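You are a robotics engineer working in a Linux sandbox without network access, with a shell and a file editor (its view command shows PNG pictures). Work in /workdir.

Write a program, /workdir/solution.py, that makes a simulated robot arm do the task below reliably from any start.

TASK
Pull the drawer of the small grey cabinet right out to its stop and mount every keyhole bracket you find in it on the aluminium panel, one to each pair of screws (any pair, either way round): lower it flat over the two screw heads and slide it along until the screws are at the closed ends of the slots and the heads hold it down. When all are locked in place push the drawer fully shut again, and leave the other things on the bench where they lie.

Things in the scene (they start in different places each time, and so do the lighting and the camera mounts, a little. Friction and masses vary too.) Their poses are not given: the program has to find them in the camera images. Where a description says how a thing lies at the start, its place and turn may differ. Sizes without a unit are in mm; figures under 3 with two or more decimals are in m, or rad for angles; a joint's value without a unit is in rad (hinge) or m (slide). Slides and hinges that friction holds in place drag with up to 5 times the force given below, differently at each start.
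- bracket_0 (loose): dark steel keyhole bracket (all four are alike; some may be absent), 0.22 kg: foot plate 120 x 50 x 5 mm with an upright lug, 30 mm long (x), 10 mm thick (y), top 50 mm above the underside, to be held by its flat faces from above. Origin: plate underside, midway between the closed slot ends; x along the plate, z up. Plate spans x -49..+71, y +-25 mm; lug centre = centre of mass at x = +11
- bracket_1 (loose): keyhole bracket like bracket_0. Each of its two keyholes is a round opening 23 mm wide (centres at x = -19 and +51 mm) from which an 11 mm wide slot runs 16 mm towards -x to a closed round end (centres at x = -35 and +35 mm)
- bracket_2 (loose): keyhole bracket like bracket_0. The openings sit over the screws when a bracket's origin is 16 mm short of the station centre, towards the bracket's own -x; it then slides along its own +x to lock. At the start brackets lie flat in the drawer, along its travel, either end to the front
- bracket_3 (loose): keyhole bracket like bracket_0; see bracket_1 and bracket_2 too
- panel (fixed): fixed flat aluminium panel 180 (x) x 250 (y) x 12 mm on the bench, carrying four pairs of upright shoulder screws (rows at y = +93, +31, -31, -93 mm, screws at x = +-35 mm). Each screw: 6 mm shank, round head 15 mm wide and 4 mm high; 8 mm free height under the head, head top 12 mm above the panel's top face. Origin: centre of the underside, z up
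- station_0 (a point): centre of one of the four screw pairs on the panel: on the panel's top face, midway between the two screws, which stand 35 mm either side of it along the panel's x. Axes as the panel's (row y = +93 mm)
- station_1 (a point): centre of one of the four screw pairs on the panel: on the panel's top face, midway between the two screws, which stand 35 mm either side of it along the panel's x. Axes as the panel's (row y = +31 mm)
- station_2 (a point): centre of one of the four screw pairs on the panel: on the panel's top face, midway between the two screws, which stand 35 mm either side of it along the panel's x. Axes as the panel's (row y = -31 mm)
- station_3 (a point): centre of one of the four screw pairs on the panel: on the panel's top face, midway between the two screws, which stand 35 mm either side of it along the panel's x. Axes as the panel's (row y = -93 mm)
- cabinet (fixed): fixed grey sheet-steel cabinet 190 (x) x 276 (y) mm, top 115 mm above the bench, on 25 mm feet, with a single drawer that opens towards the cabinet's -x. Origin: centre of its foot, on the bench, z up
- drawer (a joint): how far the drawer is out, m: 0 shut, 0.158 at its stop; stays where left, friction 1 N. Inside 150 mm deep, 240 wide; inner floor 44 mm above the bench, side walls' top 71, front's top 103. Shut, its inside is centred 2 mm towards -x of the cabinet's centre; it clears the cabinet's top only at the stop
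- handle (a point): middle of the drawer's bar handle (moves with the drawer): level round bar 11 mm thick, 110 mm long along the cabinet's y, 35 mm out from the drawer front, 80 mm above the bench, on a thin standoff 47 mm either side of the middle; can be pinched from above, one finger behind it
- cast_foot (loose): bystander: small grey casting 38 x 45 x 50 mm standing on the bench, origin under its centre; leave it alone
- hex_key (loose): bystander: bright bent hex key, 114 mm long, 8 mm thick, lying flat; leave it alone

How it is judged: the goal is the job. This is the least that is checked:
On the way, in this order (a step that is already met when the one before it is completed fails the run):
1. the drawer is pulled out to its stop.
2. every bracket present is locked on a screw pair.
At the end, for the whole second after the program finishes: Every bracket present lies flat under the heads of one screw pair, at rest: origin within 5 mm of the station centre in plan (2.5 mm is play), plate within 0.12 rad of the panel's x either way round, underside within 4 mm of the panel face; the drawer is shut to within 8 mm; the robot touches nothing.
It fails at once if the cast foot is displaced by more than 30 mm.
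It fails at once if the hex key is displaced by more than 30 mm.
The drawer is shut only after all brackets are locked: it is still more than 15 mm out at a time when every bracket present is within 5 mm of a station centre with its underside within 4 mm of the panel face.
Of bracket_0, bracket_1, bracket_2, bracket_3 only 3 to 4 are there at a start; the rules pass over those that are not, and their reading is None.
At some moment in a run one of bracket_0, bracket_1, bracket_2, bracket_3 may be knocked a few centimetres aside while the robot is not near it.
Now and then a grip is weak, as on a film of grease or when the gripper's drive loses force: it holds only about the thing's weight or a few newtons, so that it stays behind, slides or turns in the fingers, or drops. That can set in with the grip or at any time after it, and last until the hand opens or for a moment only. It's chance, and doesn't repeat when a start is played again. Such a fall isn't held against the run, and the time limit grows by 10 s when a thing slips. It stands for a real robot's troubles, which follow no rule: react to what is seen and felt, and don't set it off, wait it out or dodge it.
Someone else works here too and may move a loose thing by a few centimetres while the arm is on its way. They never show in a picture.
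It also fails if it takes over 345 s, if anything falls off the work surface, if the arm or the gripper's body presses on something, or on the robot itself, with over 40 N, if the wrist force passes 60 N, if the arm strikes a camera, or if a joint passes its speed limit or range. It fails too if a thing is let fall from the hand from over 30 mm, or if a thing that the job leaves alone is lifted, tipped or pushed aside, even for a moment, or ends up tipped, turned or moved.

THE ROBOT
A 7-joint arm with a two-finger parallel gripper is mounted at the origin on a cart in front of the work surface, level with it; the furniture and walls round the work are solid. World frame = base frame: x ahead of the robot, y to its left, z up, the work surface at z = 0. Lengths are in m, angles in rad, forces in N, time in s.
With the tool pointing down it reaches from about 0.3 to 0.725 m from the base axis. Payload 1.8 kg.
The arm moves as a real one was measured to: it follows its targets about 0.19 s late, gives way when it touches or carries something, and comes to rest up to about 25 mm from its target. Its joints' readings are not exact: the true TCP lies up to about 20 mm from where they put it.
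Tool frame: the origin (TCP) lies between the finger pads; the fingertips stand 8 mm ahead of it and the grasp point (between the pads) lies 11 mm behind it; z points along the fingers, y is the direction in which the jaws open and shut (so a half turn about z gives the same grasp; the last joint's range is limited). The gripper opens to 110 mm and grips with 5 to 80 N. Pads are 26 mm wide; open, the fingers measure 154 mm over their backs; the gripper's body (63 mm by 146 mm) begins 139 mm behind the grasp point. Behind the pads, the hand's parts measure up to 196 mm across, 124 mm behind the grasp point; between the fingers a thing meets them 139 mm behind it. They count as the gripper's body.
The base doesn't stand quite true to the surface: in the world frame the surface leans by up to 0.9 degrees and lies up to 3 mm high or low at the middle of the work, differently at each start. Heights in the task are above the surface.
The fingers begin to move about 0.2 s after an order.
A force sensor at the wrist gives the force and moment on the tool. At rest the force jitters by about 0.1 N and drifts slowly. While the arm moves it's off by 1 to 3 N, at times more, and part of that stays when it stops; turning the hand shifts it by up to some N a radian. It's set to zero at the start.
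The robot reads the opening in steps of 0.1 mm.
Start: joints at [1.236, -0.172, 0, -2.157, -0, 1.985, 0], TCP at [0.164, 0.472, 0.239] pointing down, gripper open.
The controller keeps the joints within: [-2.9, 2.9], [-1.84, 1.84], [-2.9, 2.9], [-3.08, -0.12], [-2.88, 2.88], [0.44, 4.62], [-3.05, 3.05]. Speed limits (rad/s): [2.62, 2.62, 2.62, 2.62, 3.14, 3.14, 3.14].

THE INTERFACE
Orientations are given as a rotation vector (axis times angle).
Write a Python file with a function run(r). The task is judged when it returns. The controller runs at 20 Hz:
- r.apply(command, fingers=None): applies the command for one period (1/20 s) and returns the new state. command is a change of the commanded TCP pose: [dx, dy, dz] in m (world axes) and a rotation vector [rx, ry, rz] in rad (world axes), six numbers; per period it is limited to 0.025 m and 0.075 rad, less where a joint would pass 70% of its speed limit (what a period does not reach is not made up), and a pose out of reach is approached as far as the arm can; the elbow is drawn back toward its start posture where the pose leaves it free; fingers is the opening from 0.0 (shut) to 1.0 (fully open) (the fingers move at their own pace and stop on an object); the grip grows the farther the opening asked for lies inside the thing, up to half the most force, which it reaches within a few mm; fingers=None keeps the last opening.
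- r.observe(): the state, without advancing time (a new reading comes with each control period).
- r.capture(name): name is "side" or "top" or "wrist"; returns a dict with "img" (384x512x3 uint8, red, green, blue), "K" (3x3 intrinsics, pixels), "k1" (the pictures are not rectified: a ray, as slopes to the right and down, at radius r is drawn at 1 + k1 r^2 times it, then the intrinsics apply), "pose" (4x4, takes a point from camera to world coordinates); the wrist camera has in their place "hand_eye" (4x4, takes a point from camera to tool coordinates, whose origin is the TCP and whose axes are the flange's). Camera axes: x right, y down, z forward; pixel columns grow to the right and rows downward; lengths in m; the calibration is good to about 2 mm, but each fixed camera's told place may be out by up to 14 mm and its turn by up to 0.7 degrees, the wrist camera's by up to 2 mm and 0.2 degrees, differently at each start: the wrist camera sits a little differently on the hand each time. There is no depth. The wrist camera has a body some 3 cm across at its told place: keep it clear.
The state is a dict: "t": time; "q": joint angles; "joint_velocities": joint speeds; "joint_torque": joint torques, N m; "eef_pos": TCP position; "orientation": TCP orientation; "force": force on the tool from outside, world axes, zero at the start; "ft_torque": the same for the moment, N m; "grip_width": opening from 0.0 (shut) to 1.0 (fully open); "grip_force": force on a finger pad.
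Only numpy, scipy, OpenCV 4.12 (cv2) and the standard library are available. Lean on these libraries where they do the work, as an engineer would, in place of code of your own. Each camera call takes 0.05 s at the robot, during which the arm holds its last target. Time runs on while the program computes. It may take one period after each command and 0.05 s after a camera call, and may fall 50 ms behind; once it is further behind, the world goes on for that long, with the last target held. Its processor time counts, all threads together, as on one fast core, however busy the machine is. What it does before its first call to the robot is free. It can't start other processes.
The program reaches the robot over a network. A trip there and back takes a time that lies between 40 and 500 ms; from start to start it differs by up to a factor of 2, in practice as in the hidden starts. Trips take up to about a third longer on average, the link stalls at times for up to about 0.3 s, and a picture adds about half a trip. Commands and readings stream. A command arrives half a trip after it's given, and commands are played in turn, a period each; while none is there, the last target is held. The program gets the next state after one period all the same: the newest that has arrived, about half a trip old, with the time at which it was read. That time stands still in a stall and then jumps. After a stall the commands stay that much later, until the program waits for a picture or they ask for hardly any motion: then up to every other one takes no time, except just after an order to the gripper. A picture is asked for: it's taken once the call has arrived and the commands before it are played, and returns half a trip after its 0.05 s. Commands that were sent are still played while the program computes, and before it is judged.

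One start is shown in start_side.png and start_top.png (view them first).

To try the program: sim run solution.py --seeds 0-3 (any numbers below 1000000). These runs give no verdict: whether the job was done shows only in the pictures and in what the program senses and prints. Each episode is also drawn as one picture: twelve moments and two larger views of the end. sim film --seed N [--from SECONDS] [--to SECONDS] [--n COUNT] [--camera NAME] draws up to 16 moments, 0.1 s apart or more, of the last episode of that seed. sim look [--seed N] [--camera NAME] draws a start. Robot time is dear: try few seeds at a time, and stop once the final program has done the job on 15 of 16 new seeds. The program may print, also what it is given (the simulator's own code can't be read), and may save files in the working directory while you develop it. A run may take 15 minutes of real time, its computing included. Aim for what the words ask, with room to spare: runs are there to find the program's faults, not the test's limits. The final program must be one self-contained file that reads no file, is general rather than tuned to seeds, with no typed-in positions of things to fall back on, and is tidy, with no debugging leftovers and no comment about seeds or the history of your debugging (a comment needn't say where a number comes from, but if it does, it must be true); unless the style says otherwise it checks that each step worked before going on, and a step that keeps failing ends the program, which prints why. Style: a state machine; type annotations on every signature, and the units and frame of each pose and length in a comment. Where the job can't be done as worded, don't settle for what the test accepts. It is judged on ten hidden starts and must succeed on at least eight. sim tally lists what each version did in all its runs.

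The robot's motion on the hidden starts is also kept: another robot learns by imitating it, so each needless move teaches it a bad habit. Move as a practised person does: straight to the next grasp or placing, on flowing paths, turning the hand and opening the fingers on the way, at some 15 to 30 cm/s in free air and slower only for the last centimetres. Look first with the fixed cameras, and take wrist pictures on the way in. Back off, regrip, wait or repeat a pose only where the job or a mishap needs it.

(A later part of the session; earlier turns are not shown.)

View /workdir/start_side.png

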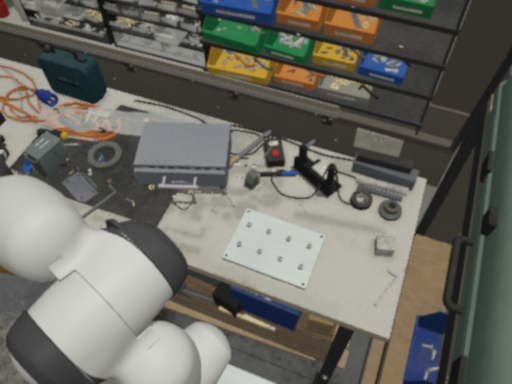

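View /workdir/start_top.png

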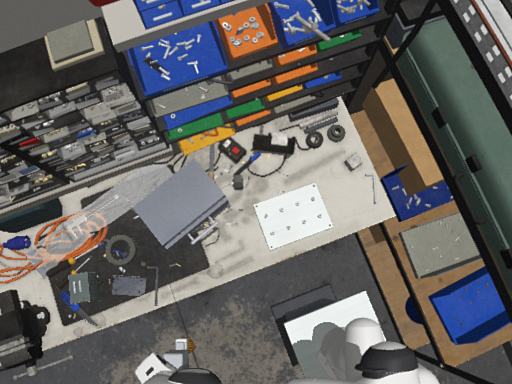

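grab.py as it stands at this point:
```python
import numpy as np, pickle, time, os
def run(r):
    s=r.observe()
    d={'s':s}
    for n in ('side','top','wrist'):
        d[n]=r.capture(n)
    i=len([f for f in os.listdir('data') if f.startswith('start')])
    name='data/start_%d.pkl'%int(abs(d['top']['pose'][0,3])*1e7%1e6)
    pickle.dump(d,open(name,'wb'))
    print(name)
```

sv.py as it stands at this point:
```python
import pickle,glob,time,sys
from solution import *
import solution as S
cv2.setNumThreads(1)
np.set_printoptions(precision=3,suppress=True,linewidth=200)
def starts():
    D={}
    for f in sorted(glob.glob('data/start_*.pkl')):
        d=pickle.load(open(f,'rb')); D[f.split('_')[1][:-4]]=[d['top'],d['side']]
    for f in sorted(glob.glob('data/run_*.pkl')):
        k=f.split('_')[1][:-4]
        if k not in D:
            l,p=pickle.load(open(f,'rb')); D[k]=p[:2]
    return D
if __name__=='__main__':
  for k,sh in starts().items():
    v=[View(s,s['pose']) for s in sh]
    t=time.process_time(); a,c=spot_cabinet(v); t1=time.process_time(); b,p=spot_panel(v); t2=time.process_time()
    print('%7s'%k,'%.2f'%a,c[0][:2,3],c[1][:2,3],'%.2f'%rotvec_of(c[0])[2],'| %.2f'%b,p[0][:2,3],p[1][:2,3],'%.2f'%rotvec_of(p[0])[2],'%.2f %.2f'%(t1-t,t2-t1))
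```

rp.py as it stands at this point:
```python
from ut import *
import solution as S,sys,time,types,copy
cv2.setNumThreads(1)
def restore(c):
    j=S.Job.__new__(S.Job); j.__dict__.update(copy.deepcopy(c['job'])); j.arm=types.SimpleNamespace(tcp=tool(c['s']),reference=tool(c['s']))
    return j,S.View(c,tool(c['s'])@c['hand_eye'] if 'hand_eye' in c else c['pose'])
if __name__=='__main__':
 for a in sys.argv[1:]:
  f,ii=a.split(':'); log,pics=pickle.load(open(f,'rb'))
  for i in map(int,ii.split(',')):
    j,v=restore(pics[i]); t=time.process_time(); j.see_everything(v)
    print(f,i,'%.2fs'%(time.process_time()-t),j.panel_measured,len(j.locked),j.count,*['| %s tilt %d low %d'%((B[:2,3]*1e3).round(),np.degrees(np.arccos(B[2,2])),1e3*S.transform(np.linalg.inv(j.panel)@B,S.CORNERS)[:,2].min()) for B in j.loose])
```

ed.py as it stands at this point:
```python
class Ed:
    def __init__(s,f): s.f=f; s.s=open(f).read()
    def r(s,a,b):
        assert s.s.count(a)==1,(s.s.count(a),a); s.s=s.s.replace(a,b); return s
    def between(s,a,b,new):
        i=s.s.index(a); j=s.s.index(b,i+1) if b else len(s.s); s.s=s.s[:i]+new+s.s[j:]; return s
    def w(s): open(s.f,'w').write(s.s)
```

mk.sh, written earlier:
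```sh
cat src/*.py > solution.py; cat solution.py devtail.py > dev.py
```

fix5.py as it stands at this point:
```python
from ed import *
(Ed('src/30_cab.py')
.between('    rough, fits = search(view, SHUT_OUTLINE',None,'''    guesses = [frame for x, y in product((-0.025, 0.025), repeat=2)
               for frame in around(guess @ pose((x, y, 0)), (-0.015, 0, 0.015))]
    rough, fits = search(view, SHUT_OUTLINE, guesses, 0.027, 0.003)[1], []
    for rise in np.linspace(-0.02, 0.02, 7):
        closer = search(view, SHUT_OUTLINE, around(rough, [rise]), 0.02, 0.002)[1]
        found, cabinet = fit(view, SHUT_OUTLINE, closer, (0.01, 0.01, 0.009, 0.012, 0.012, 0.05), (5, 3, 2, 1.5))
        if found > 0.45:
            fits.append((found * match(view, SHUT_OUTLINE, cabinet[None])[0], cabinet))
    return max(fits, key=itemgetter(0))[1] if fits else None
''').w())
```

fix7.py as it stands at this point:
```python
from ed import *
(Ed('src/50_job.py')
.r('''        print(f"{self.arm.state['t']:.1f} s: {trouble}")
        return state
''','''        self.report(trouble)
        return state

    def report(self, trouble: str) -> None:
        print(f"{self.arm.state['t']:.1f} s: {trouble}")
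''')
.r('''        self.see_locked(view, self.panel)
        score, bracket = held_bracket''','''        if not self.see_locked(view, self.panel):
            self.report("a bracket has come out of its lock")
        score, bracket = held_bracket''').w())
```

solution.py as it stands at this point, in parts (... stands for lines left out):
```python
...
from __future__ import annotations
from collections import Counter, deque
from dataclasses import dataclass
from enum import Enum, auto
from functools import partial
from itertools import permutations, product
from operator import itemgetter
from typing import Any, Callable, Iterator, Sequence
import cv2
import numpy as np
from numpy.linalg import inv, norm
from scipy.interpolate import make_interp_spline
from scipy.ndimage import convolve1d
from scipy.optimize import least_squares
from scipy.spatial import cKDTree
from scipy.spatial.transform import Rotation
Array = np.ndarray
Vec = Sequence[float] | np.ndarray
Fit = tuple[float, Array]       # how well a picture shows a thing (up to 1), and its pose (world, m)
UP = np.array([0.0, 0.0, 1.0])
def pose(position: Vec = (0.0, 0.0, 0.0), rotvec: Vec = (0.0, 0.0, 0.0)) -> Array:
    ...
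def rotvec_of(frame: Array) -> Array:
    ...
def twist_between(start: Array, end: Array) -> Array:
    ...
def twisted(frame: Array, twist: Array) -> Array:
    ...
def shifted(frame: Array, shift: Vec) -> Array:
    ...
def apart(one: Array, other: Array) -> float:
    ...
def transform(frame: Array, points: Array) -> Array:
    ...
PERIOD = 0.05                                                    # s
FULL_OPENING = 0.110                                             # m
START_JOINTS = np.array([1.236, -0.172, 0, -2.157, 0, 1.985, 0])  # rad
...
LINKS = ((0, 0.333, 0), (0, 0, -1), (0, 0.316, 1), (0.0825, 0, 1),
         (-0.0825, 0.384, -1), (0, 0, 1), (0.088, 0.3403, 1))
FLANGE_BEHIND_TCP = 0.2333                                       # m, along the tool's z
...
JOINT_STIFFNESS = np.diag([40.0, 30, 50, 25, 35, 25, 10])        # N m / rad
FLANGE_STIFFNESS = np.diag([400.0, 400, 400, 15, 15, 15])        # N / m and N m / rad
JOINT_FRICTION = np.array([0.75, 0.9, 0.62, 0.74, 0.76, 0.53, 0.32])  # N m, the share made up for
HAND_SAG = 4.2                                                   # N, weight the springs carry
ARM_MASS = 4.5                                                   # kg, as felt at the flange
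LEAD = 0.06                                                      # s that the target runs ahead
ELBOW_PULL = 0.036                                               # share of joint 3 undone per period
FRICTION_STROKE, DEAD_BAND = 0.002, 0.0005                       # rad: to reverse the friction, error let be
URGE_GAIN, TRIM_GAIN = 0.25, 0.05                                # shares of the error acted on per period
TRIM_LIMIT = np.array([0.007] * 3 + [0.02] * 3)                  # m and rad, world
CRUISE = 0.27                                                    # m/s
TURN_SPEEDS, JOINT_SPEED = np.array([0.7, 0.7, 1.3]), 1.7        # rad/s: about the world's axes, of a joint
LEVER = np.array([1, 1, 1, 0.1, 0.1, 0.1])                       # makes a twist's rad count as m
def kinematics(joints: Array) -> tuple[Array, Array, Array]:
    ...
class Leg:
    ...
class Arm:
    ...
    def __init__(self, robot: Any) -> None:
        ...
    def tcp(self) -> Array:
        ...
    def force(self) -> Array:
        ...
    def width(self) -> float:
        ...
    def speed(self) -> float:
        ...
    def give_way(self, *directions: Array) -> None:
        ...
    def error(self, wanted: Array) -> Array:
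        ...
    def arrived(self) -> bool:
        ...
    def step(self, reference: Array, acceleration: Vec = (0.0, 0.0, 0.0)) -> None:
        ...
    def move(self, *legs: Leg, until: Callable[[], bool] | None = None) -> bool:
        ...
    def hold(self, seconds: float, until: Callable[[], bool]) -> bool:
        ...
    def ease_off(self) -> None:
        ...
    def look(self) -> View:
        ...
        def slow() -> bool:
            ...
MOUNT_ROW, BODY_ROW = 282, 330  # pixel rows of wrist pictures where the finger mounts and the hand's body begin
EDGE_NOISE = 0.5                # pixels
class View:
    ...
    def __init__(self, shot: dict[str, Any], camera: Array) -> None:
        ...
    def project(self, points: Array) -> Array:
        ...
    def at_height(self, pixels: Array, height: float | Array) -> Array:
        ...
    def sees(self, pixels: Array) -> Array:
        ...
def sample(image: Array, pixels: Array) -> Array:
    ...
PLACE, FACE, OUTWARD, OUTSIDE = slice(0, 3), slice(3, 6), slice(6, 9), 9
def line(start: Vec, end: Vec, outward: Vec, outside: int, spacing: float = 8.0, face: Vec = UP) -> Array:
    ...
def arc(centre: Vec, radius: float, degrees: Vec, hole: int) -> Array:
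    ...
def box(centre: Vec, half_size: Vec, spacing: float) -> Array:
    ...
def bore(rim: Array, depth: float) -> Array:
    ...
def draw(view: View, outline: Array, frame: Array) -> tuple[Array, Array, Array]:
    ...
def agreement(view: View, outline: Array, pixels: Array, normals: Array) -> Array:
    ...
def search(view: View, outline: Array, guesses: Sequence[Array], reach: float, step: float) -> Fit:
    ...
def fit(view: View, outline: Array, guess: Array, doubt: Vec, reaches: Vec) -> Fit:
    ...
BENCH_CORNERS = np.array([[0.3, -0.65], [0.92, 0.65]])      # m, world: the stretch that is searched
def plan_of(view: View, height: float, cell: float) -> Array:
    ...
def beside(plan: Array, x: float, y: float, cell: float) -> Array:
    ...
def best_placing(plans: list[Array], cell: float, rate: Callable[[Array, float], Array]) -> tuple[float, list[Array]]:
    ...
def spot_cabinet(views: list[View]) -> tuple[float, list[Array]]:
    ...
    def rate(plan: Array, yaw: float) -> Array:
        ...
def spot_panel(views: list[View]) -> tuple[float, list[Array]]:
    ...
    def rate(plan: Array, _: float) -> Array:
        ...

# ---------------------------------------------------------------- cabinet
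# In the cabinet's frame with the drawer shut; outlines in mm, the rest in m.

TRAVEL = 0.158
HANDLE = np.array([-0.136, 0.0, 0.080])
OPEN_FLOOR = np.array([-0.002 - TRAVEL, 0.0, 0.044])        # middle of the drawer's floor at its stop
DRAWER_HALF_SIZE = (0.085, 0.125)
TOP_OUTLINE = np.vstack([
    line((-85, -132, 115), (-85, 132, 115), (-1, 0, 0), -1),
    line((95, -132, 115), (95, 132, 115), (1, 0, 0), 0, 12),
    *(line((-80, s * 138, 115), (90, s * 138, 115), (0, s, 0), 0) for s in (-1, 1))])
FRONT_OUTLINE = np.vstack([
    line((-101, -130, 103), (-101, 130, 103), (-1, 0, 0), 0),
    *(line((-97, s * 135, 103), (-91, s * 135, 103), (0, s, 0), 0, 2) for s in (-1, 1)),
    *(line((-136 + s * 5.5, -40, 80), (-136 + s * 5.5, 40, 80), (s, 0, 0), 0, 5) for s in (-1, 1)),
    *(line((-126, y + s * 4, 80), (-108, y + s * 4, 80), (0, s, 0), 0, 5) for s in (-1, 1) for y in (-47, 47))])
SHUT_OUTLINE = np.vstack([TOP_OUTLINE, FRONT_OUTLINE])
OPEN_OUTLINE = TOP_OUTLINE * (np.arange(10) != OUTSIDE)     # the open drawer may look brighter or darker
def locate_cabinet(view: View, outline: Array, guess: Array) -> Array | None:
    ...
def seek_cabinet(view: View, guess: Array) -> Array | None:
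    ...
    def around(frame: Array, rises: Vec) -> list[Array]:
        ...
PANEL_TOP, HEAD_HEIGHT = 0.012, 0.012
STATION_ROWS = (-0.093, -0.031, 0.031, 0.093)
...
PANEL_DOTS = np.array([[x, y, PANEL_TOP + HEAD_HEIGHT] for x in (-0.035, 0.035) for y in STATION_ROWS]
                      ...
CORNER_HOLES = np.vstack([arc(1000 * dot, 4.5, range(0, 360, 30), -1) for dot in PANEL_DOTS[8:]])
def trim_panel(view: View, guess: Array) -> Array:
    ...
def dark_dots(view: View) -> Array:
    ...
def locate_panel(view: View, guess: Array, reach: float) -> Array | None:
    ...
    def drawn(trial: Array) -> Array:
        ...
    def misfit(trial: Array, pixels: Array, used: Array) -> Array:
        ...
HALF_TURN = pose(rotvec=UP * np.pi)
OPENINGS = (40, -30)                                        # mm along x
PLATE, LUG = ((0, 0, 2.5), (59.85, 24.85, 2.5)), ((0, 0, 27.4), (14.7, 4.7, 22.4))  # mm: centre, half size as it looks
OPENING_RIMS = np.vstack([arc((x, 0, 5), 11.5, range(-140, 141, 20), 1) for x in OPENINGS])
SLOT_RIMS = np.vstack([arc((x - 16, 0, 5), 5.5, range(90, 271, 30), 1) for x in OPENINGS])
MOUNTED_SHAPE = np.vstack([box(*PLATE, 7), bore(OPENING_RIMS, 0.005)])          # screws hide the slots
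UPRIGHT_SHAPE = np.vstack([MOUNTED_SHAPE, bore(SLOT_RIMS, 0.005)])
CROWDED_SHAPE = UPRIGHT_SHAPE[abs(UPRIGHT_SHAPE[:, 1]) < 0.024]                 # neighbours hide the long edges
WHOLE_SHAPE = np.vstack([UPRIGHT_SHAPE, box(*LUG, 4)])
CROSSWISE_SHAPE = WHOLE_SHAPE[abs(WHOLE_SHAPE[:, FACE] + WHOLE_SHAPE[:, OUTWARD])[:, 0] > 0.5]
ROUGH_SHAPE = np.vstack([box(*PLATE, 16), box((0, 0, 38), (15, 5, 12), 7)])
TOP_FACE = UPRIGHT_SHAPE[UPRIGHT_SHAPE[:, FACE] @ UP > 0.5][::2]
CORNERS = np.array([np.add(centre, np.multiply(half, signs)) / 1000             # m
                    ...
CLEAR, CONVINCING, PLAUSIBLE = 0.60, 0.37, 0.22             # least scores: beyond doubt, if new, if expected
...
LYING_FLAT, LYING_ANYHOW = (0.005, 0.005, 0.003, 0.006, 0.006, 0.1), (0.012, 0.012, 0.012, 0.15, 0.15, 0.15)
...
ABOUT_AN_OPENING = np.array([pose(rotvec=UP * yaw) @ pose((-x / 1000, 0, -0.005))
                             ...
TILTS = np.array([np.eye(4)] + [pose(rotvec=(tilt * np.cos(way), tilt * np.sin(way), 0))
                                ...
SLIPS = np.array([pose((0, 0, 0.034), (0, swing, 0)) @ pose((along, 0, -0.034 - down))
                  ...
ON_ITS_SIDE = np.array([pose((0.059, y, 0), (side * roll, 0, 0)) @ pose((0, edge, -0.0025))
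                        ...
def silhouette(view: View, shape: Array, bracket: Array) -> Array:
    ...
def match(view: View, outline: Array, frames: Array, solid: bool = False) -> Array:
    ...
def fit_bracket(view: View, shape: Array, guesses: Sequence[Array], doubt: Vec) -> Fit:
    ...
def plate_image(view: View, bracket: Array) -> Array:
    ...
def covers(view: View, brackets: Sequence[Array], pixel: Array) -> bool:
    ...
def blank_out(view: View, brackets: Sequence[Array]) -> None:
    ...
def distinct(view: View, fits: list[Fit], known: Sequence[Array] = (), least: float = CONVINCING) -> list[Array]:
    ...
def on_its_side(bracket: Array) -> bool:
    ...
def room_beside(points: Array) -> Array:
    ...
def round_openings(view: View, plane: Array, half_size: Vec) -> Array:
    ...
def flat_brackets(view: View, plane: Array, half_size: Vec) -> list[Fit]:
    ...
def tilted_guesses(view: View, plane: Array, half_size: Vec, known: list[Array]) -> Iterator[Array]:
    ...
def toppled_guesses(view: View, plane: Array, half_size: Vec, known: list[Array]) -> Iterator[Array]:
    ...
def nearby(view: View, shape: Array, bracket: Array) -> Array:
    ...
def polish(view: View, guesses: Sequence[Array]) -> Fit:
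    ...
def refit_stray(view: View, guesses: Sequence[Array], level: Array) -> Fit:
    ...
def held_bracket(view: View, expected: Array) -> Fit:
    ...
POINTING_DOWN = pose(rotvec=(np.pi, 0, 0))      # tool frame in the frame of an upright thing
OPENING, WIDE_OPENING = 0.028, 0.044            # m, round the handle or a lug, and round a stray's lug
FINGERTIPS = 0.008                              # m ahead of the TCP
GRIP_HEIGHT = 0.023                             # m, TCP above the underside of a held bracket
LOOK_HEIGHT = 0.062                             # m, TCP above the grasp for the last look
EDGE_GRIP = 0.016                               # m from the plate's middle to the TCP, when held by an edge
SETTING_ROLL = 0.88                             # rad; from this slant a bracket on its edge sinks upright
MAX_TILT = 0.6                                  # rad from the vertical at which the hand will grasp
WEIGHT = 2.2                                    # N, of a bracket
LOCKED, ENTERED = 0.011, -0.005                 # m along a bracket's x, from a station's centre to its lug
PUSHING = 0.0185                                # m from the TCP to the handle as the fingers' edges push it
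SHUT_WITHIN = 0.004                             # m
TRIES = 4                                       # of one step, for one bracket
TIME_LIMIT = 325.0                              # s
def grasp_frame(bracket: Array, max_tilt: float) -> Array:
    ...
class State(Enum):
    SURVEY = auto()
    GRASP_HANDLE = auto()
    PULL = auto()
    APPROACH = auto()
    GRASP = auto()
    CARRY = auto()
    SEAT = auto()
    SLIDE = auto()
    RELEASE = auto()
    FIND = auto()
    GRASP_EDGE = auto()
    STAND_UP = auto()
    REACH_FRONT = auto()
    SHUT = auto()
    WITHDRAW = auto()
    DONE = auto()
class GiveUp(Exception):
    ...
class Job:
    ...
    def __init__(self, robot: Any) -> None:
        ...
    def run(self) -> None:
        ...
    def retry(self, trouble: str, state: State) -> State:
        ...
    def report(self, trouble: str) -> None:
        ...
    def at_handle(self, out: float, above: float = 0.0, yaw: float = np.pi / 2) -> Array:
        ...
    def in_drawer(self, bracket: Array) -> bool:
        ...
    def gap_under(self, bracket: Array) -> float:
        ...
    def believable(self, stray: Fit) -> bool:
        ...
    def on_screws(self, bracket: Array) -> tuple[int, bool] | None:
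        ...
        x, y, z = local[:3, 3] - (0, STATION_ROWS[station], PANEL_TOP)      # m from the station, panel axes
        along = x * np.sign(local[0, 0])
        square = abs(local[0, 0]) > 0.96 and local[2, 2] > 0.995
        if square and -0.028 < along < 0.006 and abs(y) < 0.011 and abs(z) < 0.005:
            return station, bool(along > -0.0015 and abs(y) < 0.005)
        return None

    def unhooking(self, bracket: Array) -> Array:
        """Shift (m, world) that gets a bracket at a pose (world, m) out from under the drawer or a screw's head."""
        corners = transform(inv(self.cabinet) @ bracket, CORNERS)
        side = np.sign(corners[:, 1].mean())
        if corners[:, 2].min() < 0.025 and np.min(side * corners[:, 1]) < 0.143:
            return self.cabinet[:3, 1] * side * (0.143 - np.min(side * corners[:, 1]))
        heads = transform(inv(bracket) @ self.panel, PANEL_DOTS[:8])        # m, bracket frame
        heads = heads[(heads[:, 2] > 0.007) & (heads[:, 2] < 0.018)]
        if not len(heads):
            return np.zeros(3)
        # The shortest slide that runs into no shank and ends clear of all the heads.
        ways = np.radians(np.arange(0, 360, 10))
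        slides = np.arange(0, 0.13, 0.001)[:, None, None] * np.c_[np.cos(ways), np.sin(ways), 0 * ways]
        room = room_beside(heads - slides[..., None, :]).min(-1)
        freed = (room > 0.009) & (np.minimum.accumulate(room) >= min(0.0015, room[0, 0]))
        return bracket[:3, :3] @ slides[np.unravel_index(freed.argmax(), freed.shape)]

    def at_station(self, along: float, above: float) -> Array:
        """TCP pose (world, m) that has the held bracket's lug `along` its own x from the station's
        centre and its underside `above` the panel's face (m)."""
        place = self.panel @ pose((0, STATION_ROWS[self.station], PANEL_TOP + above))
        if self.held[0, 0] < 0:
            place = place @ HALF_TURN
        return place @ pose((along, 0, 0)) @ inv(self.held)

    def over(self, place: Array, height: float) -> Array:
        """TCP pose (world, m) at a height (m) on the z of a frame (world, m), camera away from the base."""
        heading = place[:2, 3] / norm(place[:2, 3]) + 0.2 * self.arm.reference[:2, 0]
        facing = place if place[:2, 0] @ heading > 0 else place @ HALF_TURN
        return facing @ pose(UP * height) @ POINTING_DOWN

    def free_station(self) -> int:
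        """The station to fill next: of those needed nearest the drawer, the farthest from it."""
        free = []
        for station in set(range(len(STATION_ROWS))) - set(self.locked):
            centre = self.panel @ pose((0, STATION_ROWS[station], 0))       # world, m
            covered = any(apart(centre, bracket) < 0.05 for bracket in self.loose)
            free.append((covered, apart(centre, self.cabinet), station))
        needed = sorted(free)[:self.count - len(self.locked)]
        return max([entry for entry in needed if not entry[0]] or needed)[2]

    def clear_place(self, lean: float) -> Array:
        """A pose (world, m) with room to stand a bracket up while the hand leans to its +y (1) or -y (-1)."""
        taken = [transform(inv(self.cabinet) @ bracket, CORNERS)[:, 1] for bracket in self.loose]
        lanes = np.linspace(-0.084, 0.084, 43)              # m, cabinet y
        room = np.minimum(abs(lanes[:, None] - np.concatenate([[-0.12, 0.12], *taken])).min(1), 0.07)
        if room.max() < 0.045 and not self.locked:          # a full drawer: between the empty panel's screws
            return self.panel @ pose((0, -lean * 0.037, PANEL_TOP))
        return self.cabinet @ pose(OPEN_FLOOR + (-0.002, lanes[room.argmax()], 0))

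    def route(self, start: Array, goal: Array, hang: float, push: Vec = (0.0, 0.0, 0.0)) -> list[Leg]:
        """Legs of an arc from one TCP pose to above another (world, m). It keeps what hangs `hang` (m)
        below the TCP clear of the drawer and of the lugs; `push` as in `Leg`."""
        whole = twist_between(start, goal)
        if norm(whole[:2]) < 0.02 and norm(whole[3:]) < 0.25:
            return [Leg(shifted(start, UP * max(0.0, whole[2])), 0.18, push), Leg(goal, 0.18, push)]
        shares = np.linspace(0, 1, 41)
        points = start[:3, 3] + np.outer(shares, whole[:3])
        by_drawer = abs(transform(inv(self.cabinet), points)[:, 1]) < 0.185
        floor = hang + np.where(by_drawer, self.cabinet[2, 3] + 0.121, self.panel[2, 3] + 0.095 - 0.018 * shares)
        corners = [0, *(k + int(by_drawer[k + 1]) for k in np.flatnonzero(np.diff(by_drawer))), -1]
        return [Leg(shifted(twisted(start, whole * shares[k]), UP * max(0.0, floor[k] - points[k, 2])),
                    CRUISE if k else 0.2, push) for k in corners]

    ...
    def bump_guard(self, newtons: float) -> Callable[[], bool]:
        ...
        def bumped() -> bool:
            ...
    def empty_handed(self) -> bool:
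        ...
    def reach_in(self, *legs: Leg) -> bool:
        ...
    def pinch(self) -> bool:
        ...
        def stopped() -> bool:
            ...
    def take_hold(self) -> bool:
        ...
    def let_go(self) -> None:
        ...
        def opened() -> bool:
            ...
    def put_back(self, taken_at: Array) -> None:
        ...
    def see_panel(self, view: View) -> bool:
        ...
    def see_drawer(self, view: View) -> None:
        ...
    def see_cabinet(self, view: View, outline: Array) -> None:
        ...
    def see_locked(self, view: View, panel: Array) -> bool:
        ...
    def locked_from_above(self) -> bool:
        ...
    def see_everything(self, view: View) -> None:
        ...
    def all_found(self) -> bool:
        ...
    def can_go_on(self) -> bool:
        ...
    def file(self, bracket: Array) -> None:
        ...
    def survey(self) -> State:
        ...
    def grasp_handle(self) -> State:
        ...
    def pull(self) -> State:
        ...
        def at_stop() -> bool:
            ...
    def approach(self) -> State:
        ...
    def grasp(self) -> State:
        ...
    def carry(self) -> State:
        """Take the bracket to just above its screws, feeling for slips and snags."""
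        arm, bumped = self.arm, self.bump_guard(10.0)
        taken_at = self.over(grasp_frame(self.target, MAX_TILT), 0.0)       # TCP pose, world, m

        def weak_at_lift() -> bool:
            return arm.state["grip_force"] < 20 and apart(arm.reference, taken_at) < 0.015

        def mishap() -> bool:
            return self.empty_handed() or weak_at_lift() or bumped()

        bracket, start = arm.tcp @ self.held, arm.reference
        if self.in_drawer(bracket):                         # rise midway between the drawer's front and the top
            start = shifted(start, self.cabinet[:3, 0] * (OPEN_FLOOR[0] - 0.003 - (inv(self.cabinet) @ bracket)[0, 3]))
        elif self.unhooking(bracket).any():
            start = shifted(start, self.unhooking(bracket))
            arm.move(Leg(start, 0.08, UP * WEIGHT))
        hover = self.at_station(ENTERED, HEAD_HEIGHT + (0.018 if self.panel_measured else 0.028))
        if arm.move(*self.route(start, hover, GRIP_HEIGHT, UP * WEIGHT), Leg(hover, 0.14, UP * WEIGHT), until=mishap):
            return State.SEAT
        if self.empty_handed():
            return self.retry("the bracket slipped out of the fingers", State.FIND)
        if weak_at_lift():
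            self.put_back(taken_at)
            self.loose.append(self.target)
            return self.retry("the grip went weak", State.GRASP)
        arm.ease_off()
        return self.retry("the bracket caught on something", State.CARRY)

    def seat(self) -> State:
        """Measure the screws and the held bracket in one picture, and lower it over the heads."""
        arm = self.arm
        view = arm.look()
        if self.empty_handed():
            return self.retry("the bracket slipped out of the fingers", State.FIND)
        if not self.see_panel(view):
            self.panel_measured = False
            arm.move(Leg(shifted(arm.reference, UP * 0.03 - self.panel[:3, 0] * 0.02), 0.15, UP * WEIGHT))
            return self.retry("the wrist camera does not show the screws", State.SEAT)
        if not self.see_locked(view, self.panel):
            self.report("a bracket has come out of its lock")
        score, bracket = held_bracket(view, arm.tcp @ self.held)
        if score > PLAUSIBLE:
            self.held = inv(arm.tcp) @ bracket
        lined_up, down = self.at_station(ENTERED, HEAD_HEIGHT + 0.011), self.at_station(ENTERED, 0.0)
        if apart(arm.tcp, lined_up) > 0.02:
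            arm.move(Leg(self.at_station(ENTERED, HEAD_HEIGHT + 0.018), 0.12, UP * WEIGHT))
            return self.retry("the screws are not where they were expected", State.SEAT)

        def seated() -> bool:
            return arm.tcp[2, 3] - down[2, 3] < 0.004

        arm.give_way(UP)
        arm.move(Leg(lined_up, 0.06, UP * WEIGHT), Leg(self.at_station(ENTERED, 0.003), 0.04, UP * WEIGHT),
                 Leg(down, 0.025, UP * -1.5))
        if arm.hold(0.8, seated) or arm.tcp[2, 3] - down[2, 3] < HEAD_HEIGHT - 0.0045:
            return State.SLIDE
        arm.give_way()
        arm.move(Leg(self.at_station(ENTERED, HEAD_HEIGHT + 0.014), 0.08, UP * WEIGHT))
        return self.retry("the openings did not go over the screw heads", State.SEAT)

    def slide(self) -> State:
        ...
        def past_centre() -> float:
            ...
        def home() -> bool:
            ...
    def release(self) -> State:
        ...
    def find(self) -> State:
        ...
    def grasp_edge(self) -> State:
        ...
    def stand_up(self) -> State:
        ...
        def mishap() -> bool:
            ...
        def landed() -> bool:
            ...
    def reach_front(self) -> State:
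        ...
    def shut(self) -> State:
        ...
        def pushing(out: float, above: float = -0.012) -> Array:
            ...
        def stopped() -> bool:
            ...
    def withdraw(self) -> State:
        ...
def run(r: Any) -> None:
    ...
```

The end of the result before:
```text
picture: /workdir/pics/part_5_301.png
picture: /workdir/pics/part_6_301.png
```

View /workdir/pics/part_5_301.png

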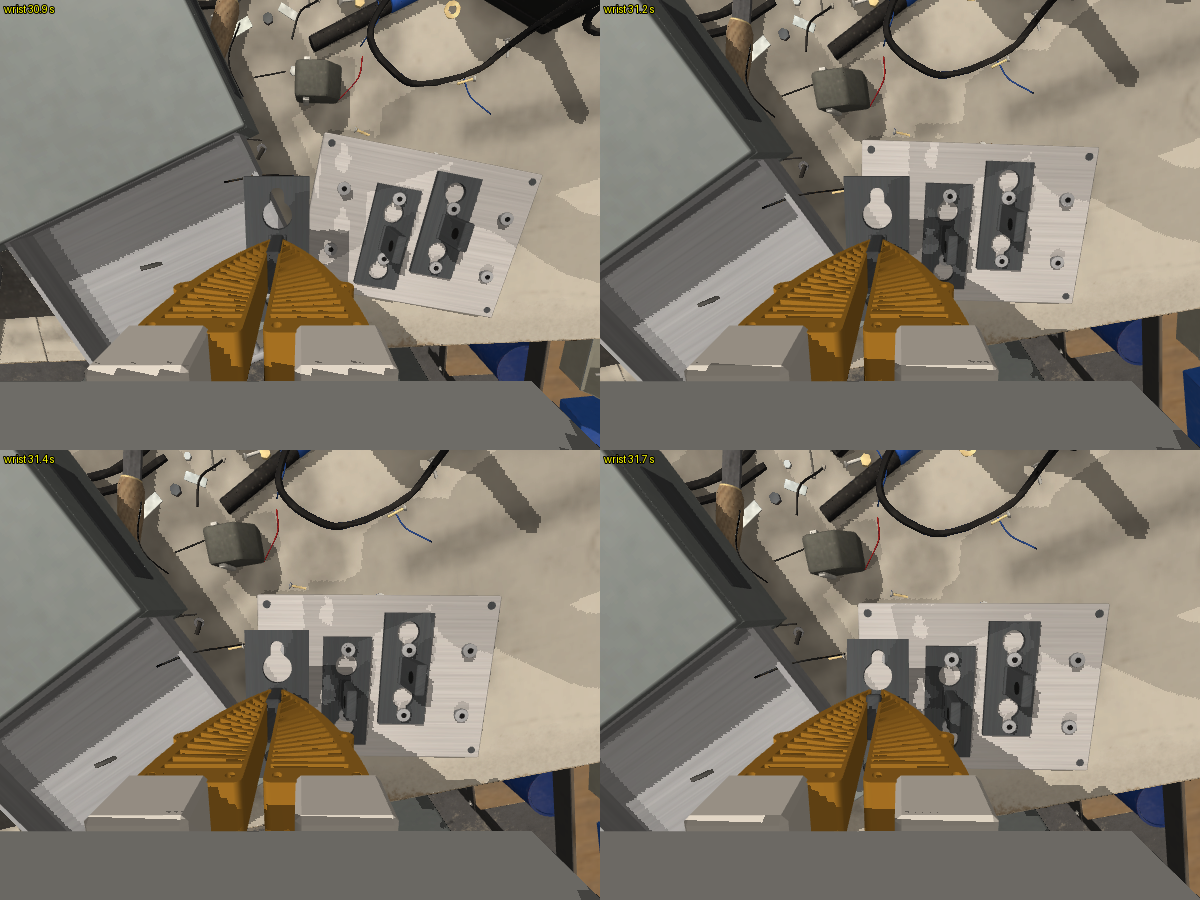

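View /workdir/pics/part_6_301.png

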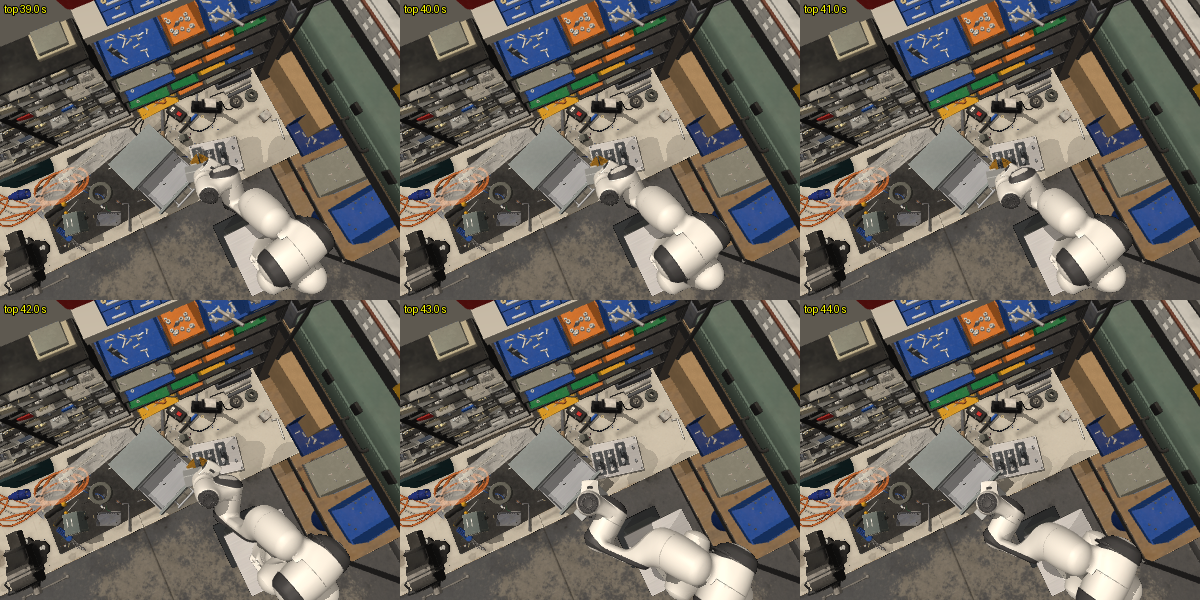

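```bash
cd /workdir && sim run grab.py --seeds 301 | grep data; cat > cl.py <<'EOF'
from sv import *
import os
C=pickle.load(open('scenes.pkl','rb')) if os.path.exists('scenes.pkl') else {}
for k,sh in starts().items():
    if k in C: continue
    v=[View(s,s['pose']) for s in sh]; c=spot_cabinet(v)[1][0]; p=trim_panel(v[0],spot_panel(v)[1][0])
    c=fit(v[0],SHUT_OUTLINE,search(v[0],SHUT_OUTLINE,[c@pose(rotvec=UP*y) for y in np.linspace(-.06,.06,7)],.012,.002)[1],(.005,.005,.0005,.001,.001,.05),(1.5,1,1))[1]
    s=p[:3,3]-v[0].camera[:3,3]; p=shifted(p,-s/s[2]*p[2,3])
    C[k]=(c,p)
pickle.dump(C,open('scenes.pkl','wb'))
def rect(hx,hy): 
    t=np.linspace(-1,1,61); o=np.ones(61); return np.vstack([np.c_[t*hx,s*o*hy,0*o] for s in(-1,1)]+[np.c_[s*o*hx,t*hy,0*o] for s in(-1,1)])
def d(P,x0,x1,hy): return np.hypot(np.maximum(np.maximum(x0-P[:,0],P[:,0]-x1),0),np.maximum(abs(P[:,1])-hy,0)).min()*1e3
R=[]
for k,(c,p) in C.items():
    L=inv(c)@p; st=L@pose((0,.093,0))
    R.append((int(k),*(st[:2,3]*1e3),rotvec_of(L)[2]*100,d(transform(L,rect(.09,.125)),-.259,.095,.135),d(transform(st,rect(.065,.025)),-.259,-.247,.135),d(transform(st,rect(.065,.025)),-.25,0,.125),d(transform(st,rect(.03,.04)),-.259,-.247,.135)))
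R=np.array(R); np.set_printoptions(precision=0); print('id stx sty yaw panel-drawer plate-front plate-wall finger-front'); print(R[np.argsort(R[:,5])][:16])
print(np.ptp([c[:2,3] for c,p in C.values()],0)*1e3,np.min([p[:2,3] for c,p in C.values()],0)*1e3,np.max([p[:2,3] for c,p in C.values()],0)*1e3,np.min([c[:2,3] for c,p in C.values()],0)*1e3,np.percentile([rotvec_of(c)[2]*1e3 for c,p in C.values()],[0,100]),np.percentile([rotvec_of(p)[2]*1e3 for c,p in C.values()],[0,100]))
EOF
python3 cl.py
```

```text
    data/start_278965.pkl
id stx sty yaw panel-drawer plate-front plate-wall finger-front
[[278965.   -206.   -177.    -61.      0.      0.      0.     28.]
 [771335.   -212.   -178.    -50.      0.      0.      3.     21.]
 [942669.   -227.   -202.    -23.     26.     33.     45.     21.]
 [128304.   -224.   -223.    -50.     28.     36.     48.     42.]
 [ 90780.   -214.   -225.    -40.     33.     42.     53.     46.]
 [299289.   -201.   -219.     -4.     50.     57.     67.     46.]
 [280197.   -240.   -235.    -33.     57.     64.     76.     53.]
 [443288.   -238.   -262.    -50.     69.     78.     90.     77.]
 [444428.   -256.   -258.    -55.     71.     78.     91.     73.]
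 [961967.   -192.   -265.    -37.     67.     83.     93.     91.]
 [254823.   -237.   -247.     -5.     79.     86.     96.     71.]
 [437206.   -185.   -270.    -35.     74.     90.    100.    100.]
 [277779.   -216.   -253.     -5.     83.     90.    101.     76.]
 [130348.   -185.   -278.    -47.     73.     92.    101.    107.]
 [866226.   -301.   -246.    -35.     87.     93.    106.     78.]
 [126728.   -203.   -252.      9.     77.     95.     96.     80.]]
[66. 86.] [ 459. -133.] [598.  39.] [632. 334.] [198. 393.] [-250.  348.]
```

```bash
cd /workdir && python3 - <<'EOF'
from rp import *
ims=[]
for f,i in (('942669',5),('942669',7),('277779',5),('280197',5)):
    log,pics=pickle.load(open('data/run_%s.pkl'%f,'rb')); c=pics[i]; j,v=restore(c)
    ce=v.project(S.transform(j.cabinet,np.array([-.22,-.13,.05]))); k=5; M=np.array([[k,0,350-k*ce[0]],[0,k,300-k*ce[1]]])
    im=cv2.warpAffine(c['img'][...,::-1].copy(),M,(700,600),flags=cv2.INTER_CUBIC)
    for z,col in ((.103,(0,255,0)),(.071,(0,255,0)),(.045,(255,255,0)),(.035,(0,0,255)),(.025,(255,0,255))):
        P=[(-.259,-.135,z),(-.247,-.135,z)]+[(x,-.126,z) for x in (-.22,-.19,-.16) if z<.1]
        for q in v.project(S.transform(j.cabinet,np.array(P))): cv2.circle(im,np.round(M@[*q,1]).astype(int),2,col,-1)
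    ims.append(im)
cv2.imwrite('o.png',np.vstack([np.hstack(ims[:2]),np.hstack(ims[2:])]))
ims=[]
C=pickle.load(open('scenes.pkl','rb'))
for f in ('130348','159987','362615','376378'):
    d=pickle.load(open('data/start_%s.pkl'%f,'rb'))['side']; v=S.View(d,d['pose']); c=C[f][0]
    c=S.fit(v,S.SHUT_OUTLINE,S.search(v,S.SHUT_OUTLINE,[c],.04,.002)[1],(.005,.005,.0005,.001,.001,.05),(1.5,1,1))[1]
    ce=v.project(S.transform(c,np.array([-.1,-.08,.06]))); k=8; M=np.array([[k,0,350-k*ce[0]],[0,k,200-k*ce[1]]])
    im=cv2.warpAffine(d['img'][...,::-1].copy(),M,(700,400),flags=cv2.INTER_CUBIC)
    for z,col in ((.103,(0,255,0)),(.045,(255,255,0)),(.035,(0,0,255)),(.025,(255,0,255))):
        for q in v.project(S.transform(c,np.array([(-.101,y,z) for y in (-.135,-.11,-.08)]))): cv2.circle(im,np.round(M@[*q,1]).astype(int),2,col,-1)
    ims.append(im)
cv2.imwrite('o2.png',np.vstack([np.hstack(ims[:2]),np.hstack(ims[2:])]))
EOF
```

View /workdir/o.png

View /workdir/o2.png

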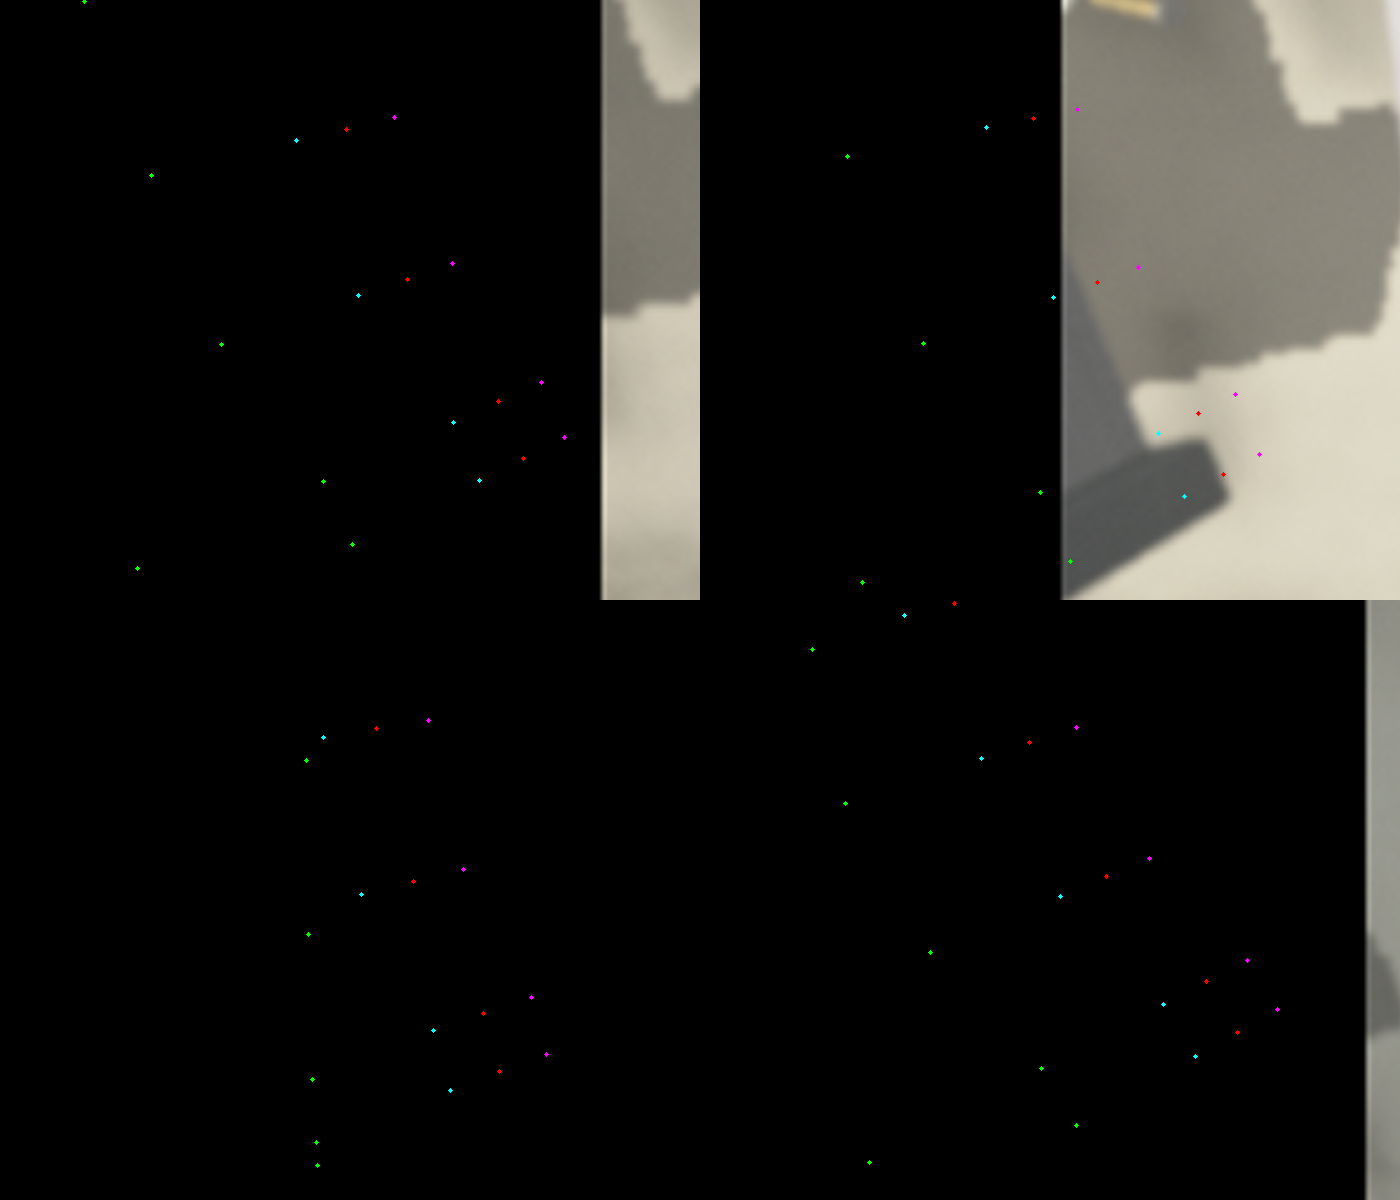

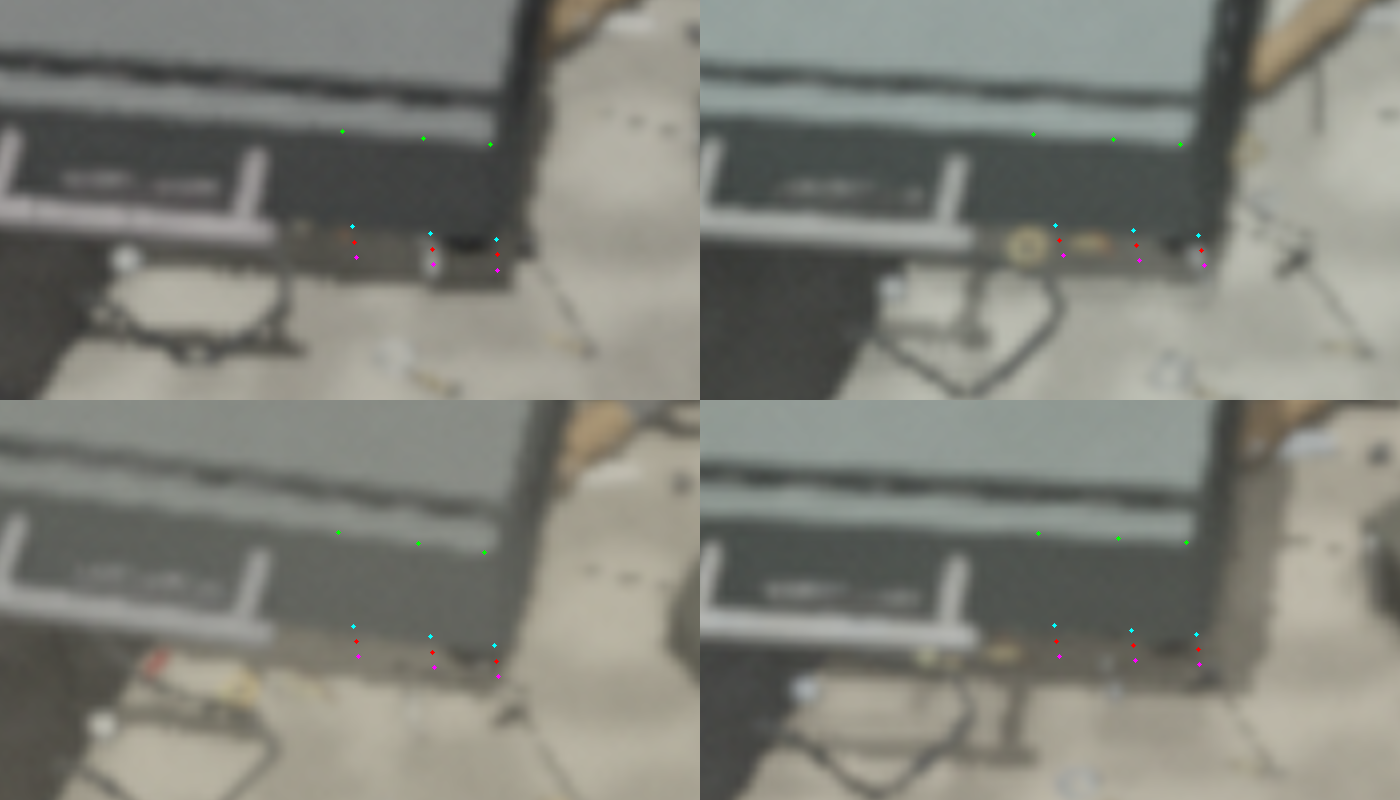

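```bash
cd /workdir && cat > fix8.py <<'EOF'
from ed import *
(Ed('src/30_cab.py')
.r('''DRAWER_HALF_SIZE = (0.085, 0.125)
''','''DRAWER_HALF_SIZE, FRONT_HALF_WIDTH = (0.085, 0.125), 0.135
''').w())
(Ed('src/50_job.py')
.r('''    def unhooking(self''','''    def out_of_overhang(self, bracket: Array, gap: float) -> Array:
        """Least shift (m, world) that leaves a gap (m) in plan between the drawer's side and a bracket
        at a pose (world, m)."""
        ys = transform(inv(self.cabinet) @ bracket, CORNERS)[:, 1]
        side = np.sign(ys.mean())
        return self.cabinet[:3, 1] * side * max(0.0, FRONT_HALF_WIDTH + gap - np.min(side * ys))

    def unhooking(self''')
.r('''        corners = transform(inv(self.cabinet) @ bracket, CORNERS)
        side = np.sign(corners[:, 1].mean())
        if corners[:, 2].min() < 0.025 and np.min(side * corners[:, 1]) < 0.143:
            return self.cabinet[:3, 1] * side * (0.143 - np.min(side * corners[:, 1]))
''','''        aside = self.out_of_overhang(bracket, 0.008)
        if aside.any() and transform(inv(self.cabinet) @ bracket, CORNERS)[:, 2].min() < 0.025:
            return aside
''')
.r('''    def over(self''','''    def way_in(self) -> list[Array]:
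        """TCP poses (world, m) from the last look at the station to just above its screws. Where the open
        drawer overhangs the station, the plate comes down beside it and goes in beneath it."""
        hover = self.at_station(ENTERED, HEAD_HEIGHT + (0.018 if self.panel_measured else 0.028))
        least = self.out_of_overhang(hover @ self.held, 0.015) @ self.panel[:3, :3]     # m, panel axes
        if not least.any():
            return [hover, self.at_station(ENTERED, HEAD_HEIGHT + 0.011)]
        way = least * (3, 1, 0)                             # rather lengthwise than towards the next lug
        aside = self.panel[:3, :3] @ way * (least @ least) / (least @ way)              # m, world
        low = self.at_station(ENTERED, HEAD_HEIGHT + 0.003)
        return [shifted(hover, aside), shifted(low, aside), low]

    def over(self''')
.between('''        """The station to fill next''','''    def clear_place''','''        """The station to fill next: of the handiest ones that are needed, the farthest from the drawer."""
        free = []
        for station in set(range(len(STATION_ROWS))) - set(self.locked):
            centre = self.panel @ pose((0, STATION_ROWS[station], 0))       # world, m
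            covered = any(apart(centre, bracket) < 0.05 for bracket in self.loose)
            cramped = self.out_of_overhang(centre, 0.025).any()
            free.append((covered, cramped, apart(centre, self.cabinet), station))
        needed = sorted(free)[:self.count - len(self.locked)]
        return max([entry for entry in needed if not entry[0]] or needed, key=itemgetter(2))[3]

''')
.r('''        by_drawer = abs(transform(inv(self.cabinet), points)[:, 1]) < 0.185
''','''        half_plate = max(abs(self.cabinet[:3, 1] @ end[:3, :2]) @ (0.06, 0.025) for end in (start, goal))  # m
        by_drawer = abs(transform(inv(self.cabinet), points)[:, 1]) < FRONT_HALF_WIDTH + half_plate + 0.025
''')
.r('''        hover = self.at_station(ENTERED, HEAD_HEIGHT + (0.018 if self.panel_measured else 0.028))
        if arm.move''','''        hover = self.way_in()[0]
        if arm.move''')
.r('''        lined_up, down = self.at_station(ENTERED, HEAD_HEIGHT + 0.011), self.at_station(ENTERED, 0.0)
        if apart(arm.tcp, lined_up) > 0.02:
            arm.move(Leg(self.at_station(ENTERED, HEAD_HEIGHT + 0.018), 0.12, UP * WEIGHT))
''','''        (hover, *way), down = self.way_in(), self.at_station(ENTERED, 0.0)
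        if apart(arm.tcp, hover) > 0.02:
            arm.move(Leg(hover, 0.12, UP * WEIGHT))
''')
.r('''        arm.move(Leg(lined_up, 0.06, UP * WEIGHT), Leg(self.at_station(ENTERED, 0.003), 0.04, UP * WEIGHT),
                 Leg(down, 0.025, UP * -1.5))
''','''        arm.move(*(Leg(goal, 0.06, UP * WEIGHT) for goal in way),
                 Leg(self.at_station(ENTERED, 0.003), 0.04, UP * WEIGHT), Leg(down, 0.025, UP * -1.5))
''')
.r('''        arm.move(Leg(self.at_station(ENTERED, HEAD_HEIGHT + 0.014), 0.08, UP * WEIGHT))
''','''        arm.move(*(Leg(goal, 0.08, UP * WEIGHT) for goal in (*way[::-1], hover)))
''').w())
EOF
python3 fix8.py; sh mk.sh; awk 'length>120' solution.py
# test build that uses the cramped pair even with three brackets
sed 's/cramped = self.out_of_overhang(centre, 0.025).any()/cramped = False/' dev.py > tight.py; sim run tight.py --seeds 30,301
```

```text
seed 30: ran (46.3 s, 0.8 s of it while the program computed)
  peaks (forces smoothed over 0.04 s; joint_speed as a share of its limit): {'wrist_N': 12.93, 'joint_speed': 0.36}
  printed:
    8.2 pull drawn 155.9 loose 3 cab moved [23.5 -1.8  5.1 -9.5 -7.4  9.1]
    17.8 st 1 held 0.74 [ 1.5 -1.7  0.1] 0.00 pan [-8.5 -8.3  0.3] at heads [-1.1  1. ] low 2.2 home True [ 2.9 -0.8 -0.8]
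    27.5 st 2 held 0.75 [-1.8  1.7 -0.1] -0.00 pan [1.4 1.8 0.5] at heads [-0.5  0.4] low 2.7 home True [ 1.9 -0.7 -1.4]
    37.7 st 3 held 0.69 [ 2.  -1.8 -0.6] -0.00 pan [ 1.7 -0.9  0.6] at heads [1.3 0.9] low 2.1 home True [ 3.1 -1.3 -1.8]
          locked 1:[ 1.6 -0.3  0.1] 2:[1.6 0.3 0.2] 3:[ 1.6 -0.2  0.6] loose 0 of 3
    44.1 shut drawn -4.0 loose 0
          locked 1:[2.2 0.1 0.9] 2:[0.6 1.3 0.6] 3:[2.2 0.  0.2] loose 0 of 3
    done: 3 brackets locked, drawer shut
    data/run_771335.pkl
seed 301: ran (44.71 s, 0.91 s of it while the program computed)
  peaks (forces smoothed over 0.04 s; joint_speed as a share of its limit): {'wrist_N': 13.45, 'joint_speed': 0.39}
  printed:
    7.7 pull drawn 158.8 loose 2 cab moved [ 21.5  -0.6  -2.    0.6 -32.9  16.6]
    16.8 st 1 held 0.67 [-1.6  2.1  0.7] -0.00 pan [-6.3  2.3  8.1] at heads [-0.7  1. ] low 2.2 home True [ 1.4 -0.1 -1.4]
    21.2 s: the grip went weak
    26.9 st 2 held 0.62 [ 0.9 -2.   0.4] 0.00 pan [2.  0.5 0.6] at heads [-1.2 -0. ] low 0.6 home True [ 2.9 -1.4 -0.6]
    37.0 st 3 held 0.67 [ 1.5 -2.4  0.3] 0.00 pan [ 1.7 -0.3  1.5] at heads [ 4.1 -0.8] low 0.4 home True [ 3.5 -0.4 -3.3]
          locked 1:[ 1.3  0.  -0.2] 2:[ 1.6  0.6 -0.1] 3:[ 1.6 -1.8 -1.7] loose 0 of 3
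    42.8 shut drawn -1.0 loose 0
          locked 1:[-0.4 -0.5  0.4] 2:[ 2.2 -0.   0.5] 3:[ 1.6 -1.8 -1. ] loose 0 of 3
    done: 3 brackets locked, drawer shut
    data/run_278965.pkl
seed 30 drawn, picture: /workdir/pics/film_93_30.png
seed 301 drawn, picture: /workdir/pics/film_93_301.png
2 run
```

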